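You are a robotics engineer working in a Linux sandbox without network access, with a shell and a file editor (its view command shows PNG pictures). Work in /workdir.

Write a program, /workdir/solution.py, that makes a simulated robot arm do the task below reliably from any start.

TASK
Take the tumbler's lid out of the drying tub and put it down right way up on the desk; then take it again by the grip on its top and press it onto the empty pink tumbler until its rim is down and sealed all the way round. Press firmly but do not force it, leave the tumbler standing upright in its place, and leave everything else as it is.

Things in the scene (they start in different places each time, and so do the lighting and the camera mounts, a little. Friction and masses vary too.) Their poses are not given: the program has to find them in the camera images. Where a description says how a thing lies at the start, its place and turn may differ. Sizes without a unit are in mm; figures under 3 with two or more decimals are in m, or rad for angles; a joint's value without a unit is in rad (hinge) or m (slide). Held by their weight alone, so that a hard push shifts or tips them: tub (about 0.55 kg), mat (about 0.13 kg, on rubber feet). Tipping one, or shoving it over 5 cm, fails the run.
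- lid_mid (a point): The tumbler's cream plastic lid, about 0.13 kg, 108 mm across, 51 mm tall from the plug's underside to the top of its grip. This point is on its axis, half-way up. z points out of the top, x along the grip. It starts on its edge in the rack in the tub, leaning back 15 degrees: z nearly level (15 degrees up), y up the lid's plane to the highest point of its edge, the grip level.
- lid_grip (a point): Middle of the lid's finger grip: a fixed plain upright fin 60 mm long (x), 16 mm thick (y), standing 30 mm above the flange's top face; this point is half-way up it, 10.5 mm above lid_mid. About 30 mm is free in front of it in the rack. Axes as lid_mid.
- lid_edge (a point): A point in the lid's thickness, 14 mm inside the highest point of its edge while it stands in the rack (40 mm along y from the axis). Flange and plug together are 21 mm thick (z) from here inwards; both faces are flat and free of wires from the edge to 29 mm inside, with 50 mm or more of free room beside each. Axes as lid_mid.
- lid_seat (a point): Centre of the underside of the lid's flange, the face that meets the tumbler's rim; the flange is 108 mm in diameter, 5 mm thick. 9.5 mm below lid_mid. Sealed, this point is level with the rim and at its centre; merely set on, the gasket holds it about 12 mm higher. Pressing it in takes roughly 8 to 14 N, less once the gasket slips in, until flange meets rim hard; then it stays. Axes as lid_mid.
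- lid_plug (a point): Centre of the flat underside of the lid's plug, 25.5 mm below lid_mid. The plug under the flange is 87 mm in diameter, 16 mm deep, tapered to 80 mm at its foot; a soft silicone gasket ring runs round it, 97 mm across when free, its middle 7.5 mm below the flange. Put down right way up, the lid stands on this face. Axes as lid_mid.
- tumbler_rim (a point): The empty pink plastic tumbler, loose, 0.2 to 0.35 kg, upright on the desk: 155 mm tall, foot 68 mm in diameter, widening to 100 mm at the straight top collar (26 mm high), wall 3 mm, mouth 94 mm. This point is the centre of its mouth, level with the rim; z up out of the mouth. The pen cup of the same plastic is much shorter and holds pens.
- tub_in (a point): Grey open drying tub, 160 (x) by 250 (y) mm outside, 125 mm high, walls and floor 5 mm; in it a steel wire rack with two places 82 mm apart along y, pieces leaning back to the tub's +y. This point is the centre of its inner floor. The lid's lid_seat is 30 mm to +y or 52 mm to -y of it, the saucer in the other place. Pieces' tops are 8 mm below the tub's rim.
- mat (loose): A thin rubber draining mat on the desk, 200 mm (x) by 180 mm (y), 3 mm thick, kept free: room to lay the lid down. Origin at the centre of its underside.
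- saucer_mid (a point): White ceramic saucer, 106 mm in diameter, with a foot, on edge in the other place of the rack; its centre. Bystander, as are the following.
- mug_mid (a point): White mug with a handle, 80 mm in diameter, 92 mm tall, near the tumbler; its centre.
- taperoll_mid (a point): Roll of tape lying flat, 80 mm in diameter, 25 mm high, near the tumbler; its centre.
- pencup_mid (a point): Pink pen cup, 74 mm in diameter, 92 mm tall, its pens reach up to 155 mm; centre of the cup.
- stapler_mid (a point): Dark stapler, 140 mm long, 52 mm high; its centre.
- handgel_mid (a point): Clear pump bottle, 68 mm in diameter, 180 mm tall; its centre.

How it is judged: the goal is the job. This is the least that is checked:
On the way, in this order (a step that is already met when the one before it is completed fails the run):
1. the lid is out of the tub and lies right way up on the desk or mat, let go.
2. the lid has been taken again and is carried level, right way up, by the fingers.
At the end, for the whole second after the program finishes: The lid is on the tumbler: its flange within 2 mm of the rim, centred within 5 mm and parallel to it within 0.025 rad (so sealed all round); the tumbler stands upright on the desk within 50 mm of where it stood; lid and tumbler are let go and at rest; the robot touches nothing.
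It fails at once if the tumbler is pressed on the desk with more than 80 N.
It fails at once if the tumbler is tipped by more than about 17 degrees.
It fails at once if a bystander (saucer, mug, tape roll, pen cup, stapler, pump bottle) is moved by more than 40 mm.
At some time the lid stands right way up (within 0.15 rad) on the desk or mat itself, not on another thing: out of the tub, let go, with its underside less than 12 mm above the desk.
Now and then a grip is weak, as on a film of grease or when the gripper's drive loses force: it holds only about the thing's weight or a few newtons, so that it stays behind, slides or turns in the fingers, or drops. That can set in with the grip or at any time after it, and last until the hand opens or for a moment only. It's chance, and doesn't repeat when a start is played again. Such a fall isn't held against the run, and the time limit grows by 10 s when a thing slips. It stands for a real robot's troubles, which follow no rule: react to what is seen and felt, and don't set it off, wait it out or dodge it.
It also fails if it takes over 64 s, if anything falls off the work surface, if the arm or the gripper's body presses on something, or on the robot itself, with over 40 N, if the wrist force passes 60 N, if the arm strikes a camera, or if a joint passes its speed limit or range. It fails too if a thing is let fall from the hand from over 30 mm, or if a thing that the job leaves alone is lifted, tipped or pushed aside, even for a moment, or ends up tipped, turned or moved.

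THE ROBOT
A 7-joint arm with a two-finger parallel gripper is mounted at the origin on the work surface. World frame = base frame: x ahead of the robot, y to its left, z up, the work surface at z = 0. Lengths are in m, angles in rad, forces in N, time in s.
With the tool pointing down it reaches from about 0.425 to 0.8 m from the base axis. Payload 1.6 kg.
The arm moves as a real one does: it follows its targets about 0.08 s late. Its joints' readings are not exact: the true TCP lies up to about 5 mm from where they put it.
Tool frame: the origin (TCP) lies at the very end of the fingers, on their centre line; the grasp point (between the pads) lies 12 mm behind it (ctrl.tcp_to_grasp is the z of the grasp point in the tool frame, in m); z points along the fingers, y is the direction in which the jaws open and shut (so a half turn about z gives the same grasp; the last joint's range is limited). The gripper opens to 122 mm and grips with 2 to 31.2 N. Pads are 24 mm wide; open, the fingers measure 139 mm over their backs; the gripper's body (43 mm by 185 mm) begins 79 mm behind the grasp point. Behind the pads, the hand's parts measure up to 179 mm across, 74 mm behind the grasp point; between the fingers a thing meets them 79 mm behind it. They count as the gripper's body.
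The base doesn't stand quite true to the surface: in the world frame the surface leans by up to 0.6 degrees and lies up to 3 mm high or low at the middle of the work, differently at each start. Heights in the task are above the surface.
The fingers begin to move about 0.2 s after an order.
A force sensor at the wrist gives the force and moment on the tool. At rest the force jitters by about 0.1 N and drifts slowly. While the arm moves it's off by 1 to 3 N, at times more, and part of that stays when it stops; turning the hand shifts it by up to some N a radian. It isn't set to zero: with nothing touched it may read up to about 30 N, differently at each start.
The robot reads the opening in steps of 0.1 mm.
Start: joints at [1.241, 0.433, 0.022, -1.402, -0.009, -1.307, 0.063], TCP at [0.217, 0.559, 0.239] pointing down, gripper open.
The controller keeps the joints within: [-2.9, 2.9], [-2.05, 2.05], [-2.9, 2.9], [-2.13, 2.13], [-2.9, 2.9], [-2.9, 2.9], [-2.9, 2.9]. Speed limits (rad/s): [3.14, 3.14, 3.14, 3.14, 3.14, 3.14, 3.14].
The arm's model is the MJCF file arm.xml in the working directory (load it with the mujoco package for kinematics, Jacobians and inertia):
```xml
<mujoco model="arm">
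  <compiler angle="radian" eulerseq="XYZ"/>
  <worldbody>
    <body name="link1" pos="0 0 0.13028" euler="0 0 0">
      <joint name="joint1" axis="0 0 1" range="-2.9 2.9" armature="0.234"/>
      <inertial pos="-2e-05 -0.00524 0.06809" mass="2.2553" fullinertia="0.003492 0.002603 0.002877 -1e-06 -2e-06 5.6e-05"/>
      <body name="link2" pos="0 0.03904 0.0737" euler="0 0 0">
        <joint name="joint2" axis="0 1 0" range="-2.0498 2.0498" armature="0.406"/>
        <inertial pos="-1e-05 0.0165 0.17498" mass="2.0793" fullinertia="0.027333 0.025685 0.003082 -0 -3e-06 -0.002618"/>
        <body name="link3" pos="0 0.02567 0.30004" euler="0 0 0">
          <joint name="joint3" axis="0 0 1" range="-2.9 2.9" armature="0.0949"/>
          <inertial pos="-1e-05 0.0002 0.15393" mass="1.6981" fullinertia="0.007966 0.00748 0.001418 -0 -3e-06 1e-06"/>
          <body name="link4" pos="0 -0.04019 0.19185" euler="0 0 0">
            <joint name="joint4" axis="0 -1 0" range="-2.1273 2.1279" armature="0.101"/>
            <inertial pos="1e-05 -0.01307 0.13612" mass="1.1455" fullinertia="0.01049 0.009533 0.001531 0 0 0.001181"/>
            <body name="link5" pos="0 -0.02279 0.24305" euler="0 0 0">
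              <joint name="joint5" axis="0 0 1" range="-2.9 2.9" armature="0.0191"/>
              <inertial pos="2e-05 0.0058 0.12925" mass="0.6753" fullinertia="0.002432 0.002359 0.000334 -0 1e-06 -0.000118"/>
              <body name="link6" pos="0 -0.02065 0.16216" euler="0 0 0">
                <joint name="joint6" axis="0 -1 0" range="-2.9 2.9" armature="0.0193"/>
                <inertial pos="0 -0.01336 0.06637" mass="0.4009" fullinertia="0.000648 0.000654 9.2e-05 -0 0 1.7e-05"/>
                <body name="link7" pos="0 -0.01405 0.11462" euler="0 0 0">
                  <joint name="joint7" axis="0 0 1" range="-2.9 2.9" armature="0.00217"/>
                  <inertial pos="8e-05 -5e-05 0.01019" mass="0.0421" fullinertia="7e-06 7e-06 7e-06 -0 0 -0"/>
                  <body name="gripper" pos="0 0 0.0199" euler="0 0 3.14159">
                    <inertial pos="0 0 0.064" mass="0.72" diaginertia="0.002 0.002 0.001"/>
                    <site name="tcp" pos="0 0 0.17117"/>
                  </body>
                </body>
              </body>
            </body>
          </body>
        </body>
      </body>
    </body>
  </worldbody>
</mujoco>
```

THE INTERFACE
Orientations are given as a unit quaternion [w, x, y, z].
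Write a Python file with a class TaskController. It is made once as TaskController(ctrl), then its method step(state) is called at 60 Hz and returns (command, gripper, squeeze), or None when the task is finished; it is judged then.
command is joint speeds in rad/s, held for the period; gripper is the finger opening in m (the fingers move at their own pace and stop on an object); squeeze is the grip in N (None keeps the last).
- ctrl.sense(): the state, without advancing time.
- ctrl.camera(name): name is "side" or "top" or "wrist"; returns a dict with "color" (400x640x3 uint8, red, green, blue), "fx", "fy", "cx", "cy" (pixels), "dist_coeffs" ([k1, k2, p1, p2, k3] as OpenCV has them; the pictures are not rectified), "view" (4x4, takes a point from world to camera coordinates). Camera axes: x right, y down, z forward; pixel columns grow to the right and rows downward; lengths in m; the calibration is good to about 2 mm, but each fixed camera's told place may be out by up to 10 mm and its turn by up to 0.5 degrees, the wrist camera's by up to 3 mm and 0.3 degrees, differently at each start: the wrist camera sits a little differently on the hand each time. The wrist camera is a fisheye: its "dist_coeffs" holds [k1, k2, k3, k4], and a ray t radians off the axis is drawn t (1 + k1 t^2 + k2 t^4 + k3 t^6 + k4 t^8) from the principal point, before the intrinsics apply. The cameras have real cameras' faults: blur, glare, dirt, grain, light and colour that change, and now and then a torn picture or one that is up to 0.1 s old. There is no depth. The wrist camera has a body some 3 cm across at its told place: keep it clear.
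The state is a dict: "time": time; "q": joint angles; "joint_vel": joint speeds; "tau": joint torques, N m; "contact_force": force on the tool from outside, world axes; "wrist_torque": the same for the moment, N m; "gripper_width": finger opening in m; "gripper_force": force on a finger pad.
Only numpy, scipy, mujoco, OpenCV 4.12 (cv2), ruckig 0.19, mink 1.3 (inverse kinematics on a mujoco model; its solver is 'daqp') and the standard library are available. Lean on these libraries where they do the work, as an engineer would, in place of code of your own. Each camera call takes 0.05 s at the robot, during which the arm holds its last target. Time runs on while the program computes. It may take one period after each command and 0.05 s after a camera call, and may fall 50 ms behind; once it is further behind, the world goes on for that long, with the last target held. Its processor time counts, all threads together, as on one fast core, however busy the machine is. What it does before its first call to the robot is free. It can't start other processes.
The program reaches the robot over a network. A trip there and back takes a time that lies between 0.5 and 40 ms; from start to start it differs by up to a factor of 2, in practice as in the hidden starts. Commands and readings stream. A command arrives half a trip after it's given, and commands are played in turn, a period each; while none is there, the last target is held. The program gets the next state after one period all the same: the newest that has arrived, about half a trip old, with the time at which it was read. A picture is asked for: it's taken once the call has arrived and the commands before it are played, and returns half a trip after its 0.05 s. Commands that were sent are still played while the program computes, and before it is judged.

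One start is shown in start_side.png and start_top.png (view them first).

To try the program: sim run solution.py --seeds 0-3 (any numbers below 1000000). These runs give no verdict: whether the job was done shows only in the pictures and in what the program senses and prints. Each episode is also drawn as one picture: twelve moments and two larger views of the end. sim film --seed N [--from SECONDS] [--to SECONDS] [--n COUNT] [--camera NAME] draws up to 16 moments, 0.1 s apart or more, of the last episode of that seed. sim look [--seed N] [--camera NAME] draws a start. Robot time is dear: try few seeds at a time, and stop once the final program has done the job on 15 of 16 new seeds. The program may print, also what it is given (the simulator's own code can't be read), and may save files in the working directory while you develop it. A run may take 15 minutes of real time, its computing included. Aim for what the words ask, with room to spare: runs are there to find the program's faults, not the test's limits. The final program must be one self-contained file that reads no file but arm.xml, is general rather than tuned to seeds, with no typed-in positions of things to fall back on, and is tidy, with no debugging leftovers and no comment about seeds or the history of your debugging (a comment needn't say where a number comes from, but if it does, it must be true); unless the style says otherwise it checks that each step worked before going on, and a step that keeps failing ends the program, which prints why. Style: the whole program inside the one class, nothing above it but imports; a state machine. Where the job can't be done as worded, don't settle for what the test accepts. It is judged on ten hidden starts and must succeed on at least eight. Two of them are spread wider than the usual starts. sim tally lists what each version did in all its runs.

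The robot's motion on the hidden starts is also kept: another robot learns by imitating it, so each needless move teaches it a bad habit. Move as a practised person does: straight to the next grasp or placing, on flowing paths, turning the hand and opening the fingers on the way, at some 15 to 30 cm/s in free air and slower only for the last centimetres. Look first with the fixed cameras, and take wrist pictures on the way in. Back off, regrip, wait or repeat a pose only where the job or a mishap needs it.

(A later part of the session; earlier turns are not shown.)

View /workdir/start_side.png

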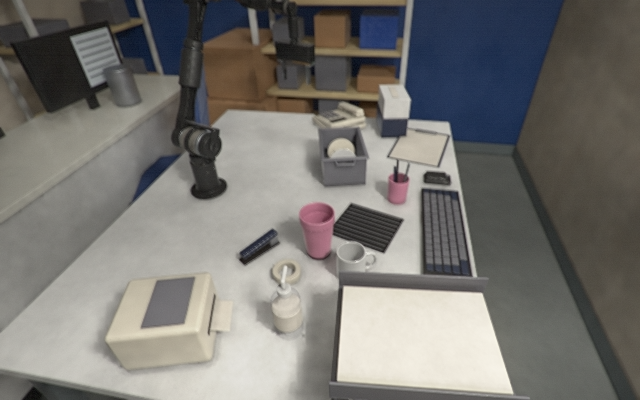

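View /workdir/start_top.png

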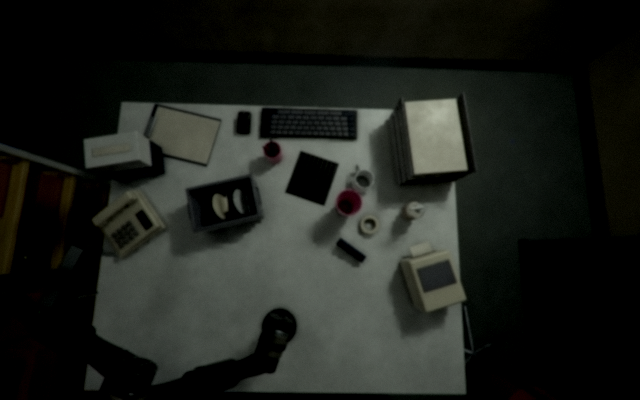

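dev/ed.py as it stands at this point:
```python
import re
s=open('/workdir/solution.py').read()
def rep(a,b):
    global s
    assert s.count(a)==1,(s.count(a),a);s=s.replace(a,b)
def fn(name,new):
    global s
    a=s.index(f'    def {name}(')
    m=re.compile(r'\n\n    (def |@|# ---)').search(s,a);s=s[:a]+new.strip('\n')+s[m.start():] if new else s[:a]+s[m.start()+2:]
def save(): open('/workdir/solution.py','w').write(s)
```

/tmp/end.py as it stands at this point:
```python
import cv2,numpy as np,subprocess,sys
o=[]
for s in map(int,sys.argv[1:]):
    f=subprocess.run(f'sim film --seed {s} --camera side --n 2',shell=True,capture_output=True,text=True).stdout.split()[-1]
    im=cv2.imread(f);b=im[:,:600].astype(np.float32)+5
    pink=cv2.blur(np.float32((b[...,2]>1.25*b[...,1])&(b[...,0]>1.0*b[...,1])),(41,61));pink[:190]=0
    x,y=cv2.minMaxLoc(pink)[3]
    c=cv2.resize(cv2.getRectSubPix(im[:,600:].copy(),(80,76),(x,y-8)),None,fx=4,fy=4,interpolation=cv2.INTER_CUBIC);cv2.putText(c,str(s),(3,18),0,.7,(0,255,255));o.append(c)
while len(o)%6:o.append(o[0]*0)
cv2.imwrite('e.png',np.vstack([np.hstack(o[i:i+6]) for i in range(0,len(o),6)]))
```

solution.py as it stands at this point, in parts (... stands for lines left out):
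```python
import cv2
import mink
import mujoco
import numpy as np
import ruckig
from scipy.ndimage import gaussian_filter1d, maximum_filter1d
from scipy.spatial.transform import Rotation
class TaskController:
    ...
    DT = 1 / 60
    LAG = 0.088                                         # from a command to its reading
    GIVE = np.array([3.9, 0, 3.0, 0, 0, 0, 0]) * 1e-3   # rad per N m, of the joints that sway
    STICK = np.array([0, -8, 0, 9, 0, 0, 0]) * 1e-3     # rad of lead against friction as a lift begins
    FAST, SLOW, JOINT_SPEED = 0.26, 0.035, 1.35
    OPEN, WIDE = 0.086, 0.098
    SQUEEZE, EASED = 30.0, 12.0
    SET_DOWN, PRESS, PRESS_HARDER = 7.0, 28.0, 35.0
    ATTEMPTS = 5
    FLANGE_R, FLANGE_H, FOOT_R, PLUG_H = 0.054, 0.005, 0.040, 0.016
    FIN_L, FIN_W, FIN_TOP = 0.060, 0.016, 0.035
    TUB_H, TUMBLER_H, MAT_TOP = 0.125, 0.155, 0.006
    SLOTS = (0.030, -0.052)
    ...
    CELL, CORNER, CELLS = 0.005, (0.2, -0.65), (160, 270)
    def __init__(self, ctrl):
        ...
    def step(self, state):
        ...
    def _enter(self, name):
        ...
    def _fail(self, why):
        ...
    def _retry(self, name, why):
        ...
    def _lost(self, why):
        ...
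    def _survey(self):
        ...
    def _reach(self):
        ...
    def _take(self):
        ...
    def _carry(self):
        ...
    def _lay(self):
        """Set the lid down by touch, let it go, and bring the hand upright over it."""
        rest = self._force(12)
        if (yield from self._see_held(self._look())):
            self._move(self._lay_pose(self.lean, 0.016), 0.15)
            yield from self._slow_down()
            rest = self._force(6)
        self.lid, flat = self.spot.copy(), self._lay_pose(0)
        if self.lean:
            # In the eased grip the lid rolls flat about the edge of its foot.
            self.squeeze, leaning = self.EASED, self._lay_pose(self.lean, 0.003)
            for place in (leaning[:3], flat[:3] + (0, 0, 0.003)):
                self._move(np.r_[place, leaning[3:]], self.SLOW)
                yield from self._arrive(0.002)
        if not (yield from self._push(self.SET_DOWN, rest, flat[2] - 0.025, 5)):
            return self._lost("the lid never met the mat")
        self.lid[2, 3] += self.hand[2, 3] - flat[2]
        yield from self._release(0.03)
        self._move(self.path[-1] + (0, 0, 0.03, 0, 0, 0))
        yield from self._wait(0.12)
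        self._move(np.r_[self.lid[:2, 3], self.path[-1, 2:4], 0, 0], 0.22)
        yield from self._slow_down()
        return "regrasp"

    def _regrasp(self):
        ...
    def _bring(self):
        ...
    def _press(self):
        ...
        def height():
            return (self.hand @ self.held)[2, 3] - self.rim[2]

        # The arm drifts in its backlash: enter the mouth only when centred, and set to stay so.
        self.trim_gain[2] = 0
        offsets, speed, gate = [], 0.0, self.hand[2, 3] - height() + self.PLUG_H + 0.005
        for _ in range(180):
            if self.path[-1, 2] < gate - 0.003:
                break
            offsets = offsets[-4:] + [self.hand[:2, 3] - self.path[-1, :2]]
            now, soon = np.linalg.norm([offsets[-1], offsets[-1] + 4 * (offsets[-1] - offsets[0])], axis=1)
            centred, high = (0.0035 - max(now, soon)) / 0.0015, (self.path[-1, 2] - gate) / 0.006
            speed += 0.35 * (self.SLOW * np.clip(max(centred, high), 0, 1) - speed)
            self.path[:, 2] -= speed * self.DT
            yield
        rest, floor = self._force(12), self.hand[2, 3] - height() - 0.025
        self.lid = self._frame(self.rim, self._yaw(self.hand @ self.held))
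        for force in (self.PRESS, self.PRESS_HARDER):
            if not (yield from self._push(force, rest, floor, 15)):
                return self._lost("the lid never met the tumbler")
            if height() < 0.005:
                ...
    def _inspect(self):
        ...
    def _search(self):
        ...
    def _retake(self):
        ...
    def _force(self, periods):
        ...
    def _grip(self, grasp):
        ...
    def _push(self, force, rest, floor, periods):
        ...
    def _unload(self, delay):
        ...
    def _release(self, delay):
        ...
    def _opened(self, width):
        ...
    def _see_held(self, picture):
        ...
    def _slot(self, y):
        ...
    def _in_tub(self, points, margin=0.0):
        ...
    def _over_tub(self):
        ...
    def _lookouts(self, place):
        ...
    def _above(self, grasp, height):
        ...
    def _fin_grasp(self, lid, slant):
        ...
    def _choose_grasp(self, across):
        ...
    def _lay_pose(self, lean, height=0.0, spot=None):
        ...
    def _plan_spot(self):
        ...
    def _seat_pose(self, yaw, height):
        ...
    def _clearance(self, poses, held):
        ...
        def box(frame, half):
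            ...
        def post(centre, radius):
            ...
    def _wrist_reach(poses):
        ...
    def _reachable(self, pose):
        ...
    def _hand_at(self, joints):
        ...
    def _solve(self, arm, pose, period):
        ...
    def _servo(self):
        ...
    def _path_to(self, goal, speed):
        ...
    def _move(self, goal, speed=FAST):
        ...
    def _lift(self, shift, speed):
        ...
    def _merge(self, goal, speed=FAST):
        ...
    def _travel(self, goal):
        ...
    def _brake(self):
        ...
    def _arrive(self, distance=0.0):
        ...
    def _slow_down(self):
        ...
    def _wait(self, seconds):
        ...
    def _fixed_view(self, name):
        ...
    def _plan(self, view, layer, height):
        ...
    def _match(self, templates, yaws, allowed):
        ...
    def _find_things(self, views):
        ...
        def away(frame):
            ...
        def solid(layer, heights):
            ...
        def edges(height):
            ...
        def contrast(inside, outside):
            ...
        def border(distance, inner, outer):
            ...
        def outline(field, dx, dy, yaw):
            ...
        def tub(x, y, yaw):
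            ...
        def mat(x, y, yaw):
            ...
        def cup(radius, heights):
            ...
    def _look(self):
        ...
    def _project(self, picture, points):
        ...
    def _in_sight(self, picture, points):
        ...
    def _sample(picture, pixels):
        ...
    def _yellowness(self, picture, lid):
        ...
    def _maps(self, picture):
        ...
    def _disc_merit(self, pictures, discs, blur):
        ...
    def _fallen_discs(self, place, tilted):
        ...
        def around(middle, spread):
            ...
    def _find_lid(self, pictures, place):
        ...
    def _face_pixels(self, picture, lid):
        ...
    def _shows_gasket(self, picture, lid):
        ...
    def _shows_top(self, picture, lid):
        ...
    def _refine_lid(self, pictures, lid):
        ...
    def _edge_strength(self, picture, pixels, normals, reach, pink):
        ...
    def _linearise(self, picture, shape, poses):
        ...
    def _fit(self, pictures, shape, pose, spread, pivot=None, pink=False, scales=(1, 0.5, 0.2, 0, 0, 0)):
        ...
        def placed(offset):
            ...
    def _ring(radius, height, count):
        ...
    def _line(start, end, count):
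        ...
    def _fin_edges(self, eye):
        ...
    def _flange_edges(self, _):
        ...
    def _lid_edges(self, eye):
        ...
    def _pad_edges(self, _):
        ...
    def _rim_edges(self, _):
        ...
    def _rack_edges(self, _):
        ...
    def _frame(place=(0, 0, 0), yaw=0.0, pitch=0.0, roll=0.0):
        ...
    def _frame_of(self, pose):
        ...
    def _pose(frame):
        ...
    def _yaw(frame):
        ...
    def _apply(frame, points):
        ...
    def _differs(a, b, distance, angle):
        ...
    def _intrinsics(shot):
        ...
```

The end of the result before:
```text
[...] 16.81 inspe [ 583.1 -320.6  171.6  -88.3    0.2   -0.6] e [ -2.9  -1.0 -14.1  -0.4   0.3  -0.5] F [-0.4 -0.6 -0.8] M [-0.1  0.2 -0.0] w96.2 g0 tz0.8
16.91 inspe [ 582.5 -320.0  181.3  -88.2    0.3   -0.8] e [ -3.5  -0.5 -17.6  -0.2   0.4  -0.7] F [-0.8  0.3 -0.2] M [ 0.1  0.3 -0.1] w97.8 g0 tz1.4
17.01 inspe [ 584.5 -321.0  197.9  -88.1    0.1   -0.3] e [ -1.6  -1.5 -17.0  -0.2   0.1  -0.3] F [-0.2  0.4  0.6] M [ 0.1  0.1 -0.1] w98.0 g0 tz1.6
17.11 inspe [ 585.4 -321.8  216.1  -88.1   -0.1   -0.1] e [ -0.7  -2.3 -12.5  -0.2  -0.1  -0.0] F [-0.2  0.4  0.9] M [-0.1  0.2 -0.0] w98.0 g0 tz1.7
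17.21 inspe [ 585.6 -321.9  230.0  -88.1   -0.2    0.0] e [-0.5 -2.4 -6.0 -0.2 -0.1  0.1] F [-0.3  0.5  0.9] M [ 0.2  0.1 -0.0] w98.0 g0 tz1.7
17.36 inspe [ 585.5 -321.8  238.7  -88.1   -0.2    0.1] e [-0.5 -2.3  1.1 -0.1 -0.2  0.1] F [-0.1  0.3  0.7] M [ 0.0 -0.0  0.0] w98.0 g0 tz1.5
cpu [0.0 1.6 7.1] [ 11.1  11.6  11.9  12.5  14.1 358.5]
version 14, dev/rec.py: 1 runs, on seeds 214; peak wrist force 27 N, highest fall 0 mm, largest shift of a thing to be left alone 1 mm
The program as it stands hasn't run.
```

```bash
cd /workdir && sed -i 's/            if height() < 0.005:/            if height() < 0.007:/' solution.py && sed -n '/def _carry/,/def _lay(/p;/def _press/,/def _retake/p;/def _push/,/def _opened/p' solution.py; awk 'length>118{print FNR": "length}' solution.py; sim run solution.py --seeds 300-305 | grep -v drawn; sim tally | tail -1
```

```text
    def _carry(self):
        """Lift the lid clear and turn it right way up on the way to the mat."""
        clear = max(self.tub[2, 3] + self.TUB_H + self.FLANGE_R, self.path[-1, 2] + 0.03)
        rise = clear + 0.045 - self.path[-1, 2]
        along_lid = 0.5 * self.lid[:2, 1] * self.lid[2, 1] * rise
        self._lift(np.r_[along_lid, rise], self.FAST)
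        if not (yield from self._plan_spot()):
            return self._fail("there is no room to lay the lid down")
        while self.path[0, 2] < clear:
            yield
        above = self._lay_pose(self.lean, 0.016)
        self._move(np.r_[above[:2], self.path[-1, 2], above[3:]])
        yield from self._arrive(0.13)
        yield from self._merge(above, 0.2)
        yield from self._slow_down()
        return "lay"

    def _lay(self):
    def _press(self):
        """Press the lid home: through the gasket, until the flange stops hard at the rim."""
        def height():
            return (self.hand @ self.held)[2, 3] - self.rim[2]

        # The arm drifts in its backlash: enter the mouth only when centred, and set to stay so.
        self.trim_gain[2] = 0
        offsets, speed, gate = [], 0.0, self.hand[2, 3] - height() + self.PLUG_H + 0.005
        for _ in range(180):
            if self.path[-1, 2] < gate - 0.003:
                break
            offsets = offsets[-4:] + [self.hand[:2, 3] - self.path[-1, :2]]
            now, soon = np.linalg.norm([offsets[-1], offsets[-1] + 4 * (offsets[-1] - offsets[0])], axis=1)
            centred, high = (0.0035 - max(now, soon)) / 0.0015, (self.path[-1, 2] - gate) / 0.006
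            speed += 0.35 * (self.SLOW * np.clip(max(centred, high), 0, 1) - speed)
            self.path[:, 2] -= speed * self.DT
            yield
        rest, floor = self._force(12), self.hand[2, 3] - height() - 0.025
        self.lid = self._frame(self.rim, self._yaw(self.hand @ self.held))
        for force in (self.PRESS, self.PRESS_HARDER):
            if not (yield from self._push(force, rest, floor, 15)):
                return self._lost("the lid never met the tumbler")
            if height() < 0.007:
                yield from self._release(0.17)
                return "inspect"
        # It has turned in the fingers, so it must be stood on the mat and taken afresh.
        yield from self._unload(0.4)
        return self._retry("carry", "the lid has caught on the tumbler's rim")

    def _inspect(self):
        """Draw the hand away and check that the lid has stayed down."""
        self._move(self.path[-1] + (0, 0, 0.06, 0, 0, 0))
        yield from self._slow_down()
        for _ in range(3):
            lid, score = yield from self._fit([self._look()], self._lid_edges, self.lid,
                                              (0.005, 0.005, 0.005, 0.04, 0.04, 0.04))
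            if score > 0.25 and lid[2, 3] < self.rim[2] + 0.006 and not self._differs(lid, self.lid, 0.02, 0.12):
                yield from self._arrive()
                return "done"
        return self._lost("the lid isn't down all the way round")

    def _search(self):
        """Find a lost lid: where it last lay, else from above the place where it fell."""
        self.opening = self.OPEN
        yield from self._opened(self.OPEN - 0.01)
        yield from self._arrive()
        if np.linalg.norm(self.fell - self.lid[:3, 3]) < 0.1:
            self.views = [self._look()]
            for spread in ((0.005, 0.005, 0.003, 0.02, 0.02, 0.05), (0.007, 0.007, 0.008, 0.15, 0.15, 0.05)):
                lid, score = yield from self._fit(self.views, self._lid_edges, self.lid, spread)
                if not self._shows_gasket(self.views[0], lid) and (
                        score > 0.45 or score > 0.36 and self._shows_top(self.views[0], lid)):
                    self.lid = lid
                    return "retake"
        for place in (self.fell, self.mat[:3, 3]):
            self.views = []
            for lookout in self._lookouts(place):
                yield from self._travel(lookout)
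                yield from self._arrive()
                yield from self._wait(0.15)
                self.views.append(self._look())
                if len(self.views) == 1 and self._in_tub(place):
                    continue
                lid = yield from self._find_lid(self.views, place)
                if lid is not None:
                    self.lid = lid
                    return "retake"
        return self._fail("the lid has fallen out of sight or upside down")

    def _retake(self):
    def _push(self, force, rest, floor, periods):
        """Lower the hand until it is stopped with a steady force. False if it passes the floor."""
        self.trim_gain[2] = 0
        firm, heights = 0, []
        while firm < periods:
            if self.hand[2, 3] < floor or len(heights) > 360:
                return False
            felt = (self._force(2) - rest)[2]
            self.path[:, 2] -= np.clip(0.005 * (force - felt), -self.SLOW, self.SLOW) * self.DT
            heights.append(self.hand[2, 3])
            stopped = np.ptp(heights[-6:]) < 0.0008
            firm = firm + 1 if stopped and felt > force - 2.5 else 0
            if felt < 4:
                self.free_trim = self.trim.copy()
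            yield
        return True

    def _unload(self, delay):
        """Take the load off the hand, and with it the trim that has built up against the load."""
        built_up = self.trim - self.free_trim
        goal = np.r_[self.path[-1, :2], self.hand[2, 3] + 0.004, self.path[-1, 3:]]
        self.path, self.trim, self.trim_gain[:] = self.path + built_up, self.free_trim, 0
        self._move(goal)
        yield from self._wait(delay)

    def _release(self, delay):
        """Take the load off the hand, and after a delay open the fingers."""
        yield from self._unload(delay)
        self.held, self.opening = None, self.WIDE
        yield from self._opened(self.pinch + 0.006)
        self.trim_gain[:] = 1

    def _opened(self, width):
seed 300: ran (18.27 s, 0.25 s of it while the program computed)
  peaks (forces smoothed over 0.04 s; joint_speed as a share of its limit): {'wrist_N': 26.57, 'joint_speed': 0.41}
  printed:
    Done: the lid is sealed.
seed 301: ran (18.76 s, 0.25 s of it while the program computed)
  peaks (forces smoothed over 0.04 s; joint_speed as a share of its limit): {'wrist_N': 26.8, 'joint_speed': 0.44}
  printed:
    Done: the lid is sealed.
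seed 302: ran (18.0 s, 0.24 s of it while the program computed)
  peaks (forces smoothed over 0.04 s; joint_speed as a share of its limit): {'wrist_N': 27.72, 'joint_speed': 0.45}
  printed:
    Done: the lid is sealed.
seed 303: ran (20.06 s, 0.25 s of it while the program computed)
  peaks (forces smoothed over 0.04 s; joint_speed as a share of its limit): {'wrist_N': 28.46, 'joint_speed': 0.43}
  printed:
    Done: the lid is sealed.
seed 304: ran (18.76 s, 0.25 s of it while the program computed)
  peaks (forces smoothed over 0.04 s; joint_speed as a share of its limit): {'wrist_N': 28.14, 'joint_speed': 0.44}
  printed:
    7.2 s: the lid has moved in the fingers
    Done: the lid is sealed.
seed 305: ran (18.5 s, 0.28 s of it while the program computed)
  peaks (forces smoothed over 0.04 s; joint_speed as a share of its limit): {'wrist_N': 29.69, 'joint_speed': 0.44}
  printed:
    Done: the lid is sealed.
6 run
version 15, solution.py as it stands: 6 runs, on seeds 300-305; peak wrist force 30 N, highest fall 0 mm, largest shift of a thing to be left alone 0 mm
```

```bash
cd /workdir && cat > /tmp/e.py <<'E'
import sys;sys.path.insert(0,'dev')
from ed import rep,fn,save
rep("""        self.lid, flat = self.spot.copy(), self._lay_pose(0)
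""","""        self.lid, flat, self.free_trim = self.spot.copy(), self._lay_pose(0), self.trim.copy()
""")
save()
E
python /tmp/e.py; sim run solution.py --seeds 310-317 | grep -v drawn; sim tally | tail -1
```

```text
seed 310: ran (17.8 s, 0.28 s of it while the program computed)
  peaks (forces smoothed over 0.04 s; joint_speed as a share of its limit): {'wrist_N': 28.65, 'joint_speed': 0.43}
  printed:
    Done: the lid is sealed.
seed 311: ran (18.37 s, 0.3 s of it while the program computed)
  peaks (forces smoothed over 0.04 s; joint_speed as a share of its limit): {'wrist_N': 26.89, 'joint_speed': 0.43}
  printed:
    Done: the lid is sealed.
seed 312: ran (19.02 s, 0.3 s of it while the program computed)
  peaks (forces smoothed over 0.04 s; joint_speed as a share of its limit): {'wrist_N': 26.85, 'joint_speed': 0.37}
  printed:
    Done: the lid is sealed.
seed 313: ran (19.53 s, 0.26 s of it while the program computed)
  peaks (forces smoothed over 0.04 s; joint_speed as a share of its limit): {'wrist_N': 28.67, 'joint_speed': 0.44}
  printed:
    Done: the lid is sealed.
seed 314: ran (18.16 s, 0.25 s of it while the program computed)
  peaks (forces smoothed over 0.04 s; joint_speed as a share of its limit): {'wrist_N': 29.21, 'joint_speed': 0.43}
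  printed:
    Done: the lid is sealed.
seed 315: ran (18.27 s, 0.22 s of it while the program computed)
  peaks (forces smoothed over 0.04 s; joint_speed as a share of its limit): {'wrist_N': 28.66, 'joint_speed': 0.44}
  printed:
    Done: the lid is sealed.
seed 316: ran (18.42 s, 0.25 s of it while the program computed)
  peaks (forces smoothed over 0.04 s; joint_speed as a share of its limit): {'wrist_N': 27.12, 'joint_speed': 0.43}
  printed:
    Done: the lid is sealed.
seed 317: ran (18.01 s, 0.23 s of it while the program computed)
  peaks (forces smoothed over 0.04 s; joint_speed as a share of its limit): {'wrist_N': 28.1, 'joint_speed': 0.44}
  printed:
    Done: the lid is sealed.
8 run
version 16, solution.py as it stands: 8 runs, on seeds 310-317; peak wrist force 29 N, highest fall 0 mm, largest shift of a thing to be left alone 1 mm
```

```bash
cd /workdir && sim run solution.py --seeds 318-325 | grep -v drawn; sim tally | tail -9; python /tmp/end.py $(seq 310 325)
```

View /workdir/e.png

```text
seed 318: ran (18.27 s, 0.23 s of it while the program computed)
  peaks (forces smoothed over 0.04 s; joint_speed as a share of its limit): {'wrist_N': 27.34, 'joint_speed': 0.43}
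  printed:
    Done: the lid is sealed.
seed 319: ran (18.39 s, 0.25 s of it while the program computed)
  peaks (forces smoothed over 0.04 s; joint_speed as a share of its limit): {'wrist_N': 28.43, 'joint_speed': 0.42}
  printed:
    Done: the lid is sealed.
seed 320: ran (18.72 s, 0.25 s of it while the program computed)
  peaks (forces smoothed over 0.04 s; joint_speed as a share of its limit): {'wrist_N': 28.47, 'joint_speed': 0.42}
  printed:
    Done: the lid is sealed.
seed 321: ran (18.93 s, 0.26 s of it while the program computed)
  peaks (forces smoothed over 0.04 s; joint_speed as a share of its limit): {'wrist_N': 27.89, 'joint_speed': 0.44}
  printed:
    Done: the lid is sealed.
seed 322: ran (18.28 s, 0.26 s of it while the program computed)
  peaks (forces smoothed over 0.04 s; joint_speed as a share of its limit): {'wrist_N': 27.92, 'joint_speed': 0.44}
  printed:
    Done: the lid is sealed.
seed 323: ran (17.78 s, 0.26 s of it while the program computed)
  peaks (forces smoothed over 0.04 s; joint_speed as a share of its limit): {'wrist_N': 27.75, 'joint_speed': 0.43}
  printed:
    Done: the lid is sealed.
seed 324: ran (18.26 s, 0.25 s of it while the program computed)
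  peaks (forces smoothed over 0.04 s; joint_speed as a share of its limit): {'wrist_N': 28.16, 'joint_speed': 0.43}
  printed:
    Done: the lid is sealed.
seed 325: ran (18.06 s, 0.25 s of it while the program computed)
  peaks (forces smoothed over 0.04 s; joint_speed as a share of its limit): {'wrist_N': 29.26, 'joint_speed': 0.43}
  printed:
    Done: the lid is sealed.
8 run
version 8, dev/rec.py: 9 runs, on seeds 30-37,103; peak wrist force 28 N, highest fall 0 mm, largest shift of a thing to be left alone 6 mm
version 9, solution.py: 16 runs, on seeds 100-115; peak wrist force 30 N, highest fall 1 mm, largest shift of a thing to be left alone 6 mm
version 10, dev/rec.py: 3 runs, on seeds 102-103,214; peak wrist force 33 N, highest fall 0 mm, largest shift of a thing to be left alone 3 mm
version 11, solution.py: 16 runs, on seeds 200-215; peak wrist force 33 N, highest fall 1 mm, largest shift of a thing to be left alone 3 mm
version 12, dev/rec.py: 1 runs, on seeds 214; peak wrist force 33 N, highest fall 0 mm, largest shift of a thing to be left alone 16 mm
version 13, dev/cock.py: 2 runs, on seeds 204-205; peak wrist force 34 N, highest fall 1 mm, largest shift of a thing to be left alone 5 mm
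version 14, dev/rec.py: 1 runs, on seeds 214; peak wrist force 27 N, highest fall 0 mm, largest shift of a thing to be left alone 1 mm
version 15, solution.py: 6 runs, on seeds 300-305; peak wrist force 30 N, highest fall 0 mm, largest shift of a thing to be left alone 0 mm
version 16, solution.py as it stands: 16 runs, on seeds 310-325; peak wrist force 29 N, highest fall 0 mm, largest shift of a thing to be left alone 3 mm
```

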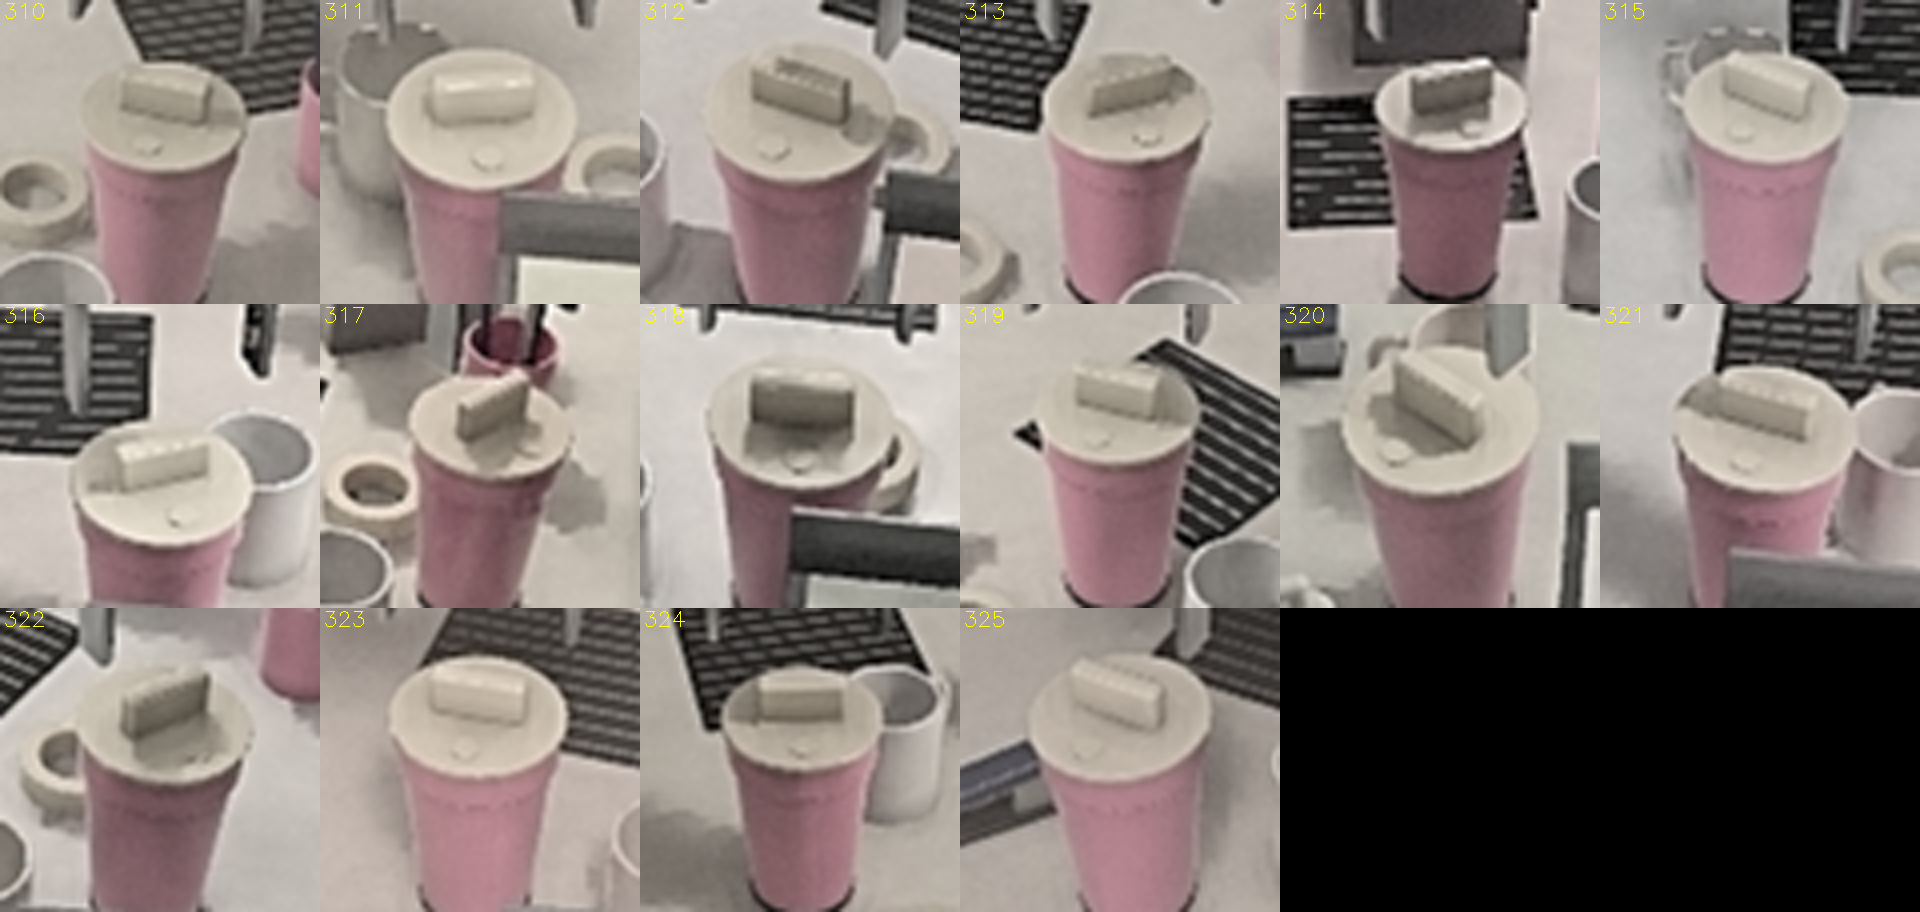

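```bash
cd /workdir && grep -n -i -E 'seed|debug|todo|open\(|pickle|print\(' solution.py; grep -n -E '^[^ ]' solution.py; wc -l solution.py
```

```text
109:        print("Done: the lid is sealed." if self.name == "done" else f"Stopped: {self.why}.")
127:        print(f"{self.state['time']:.1f} s: {why}")
449:            print(f"{self.state['time']:.1f} s: the lid has moved in the fingers")
1:import cv2
2:import mink
3:import mujoco
4:import numpy as np
5:import ruckig
6:from scipy.ndimage import gaussian_filter1d, maximum_filter1d
7:from scipy.spatial.transform import Rotation
10:class TaskController:
1088 solution.py
```

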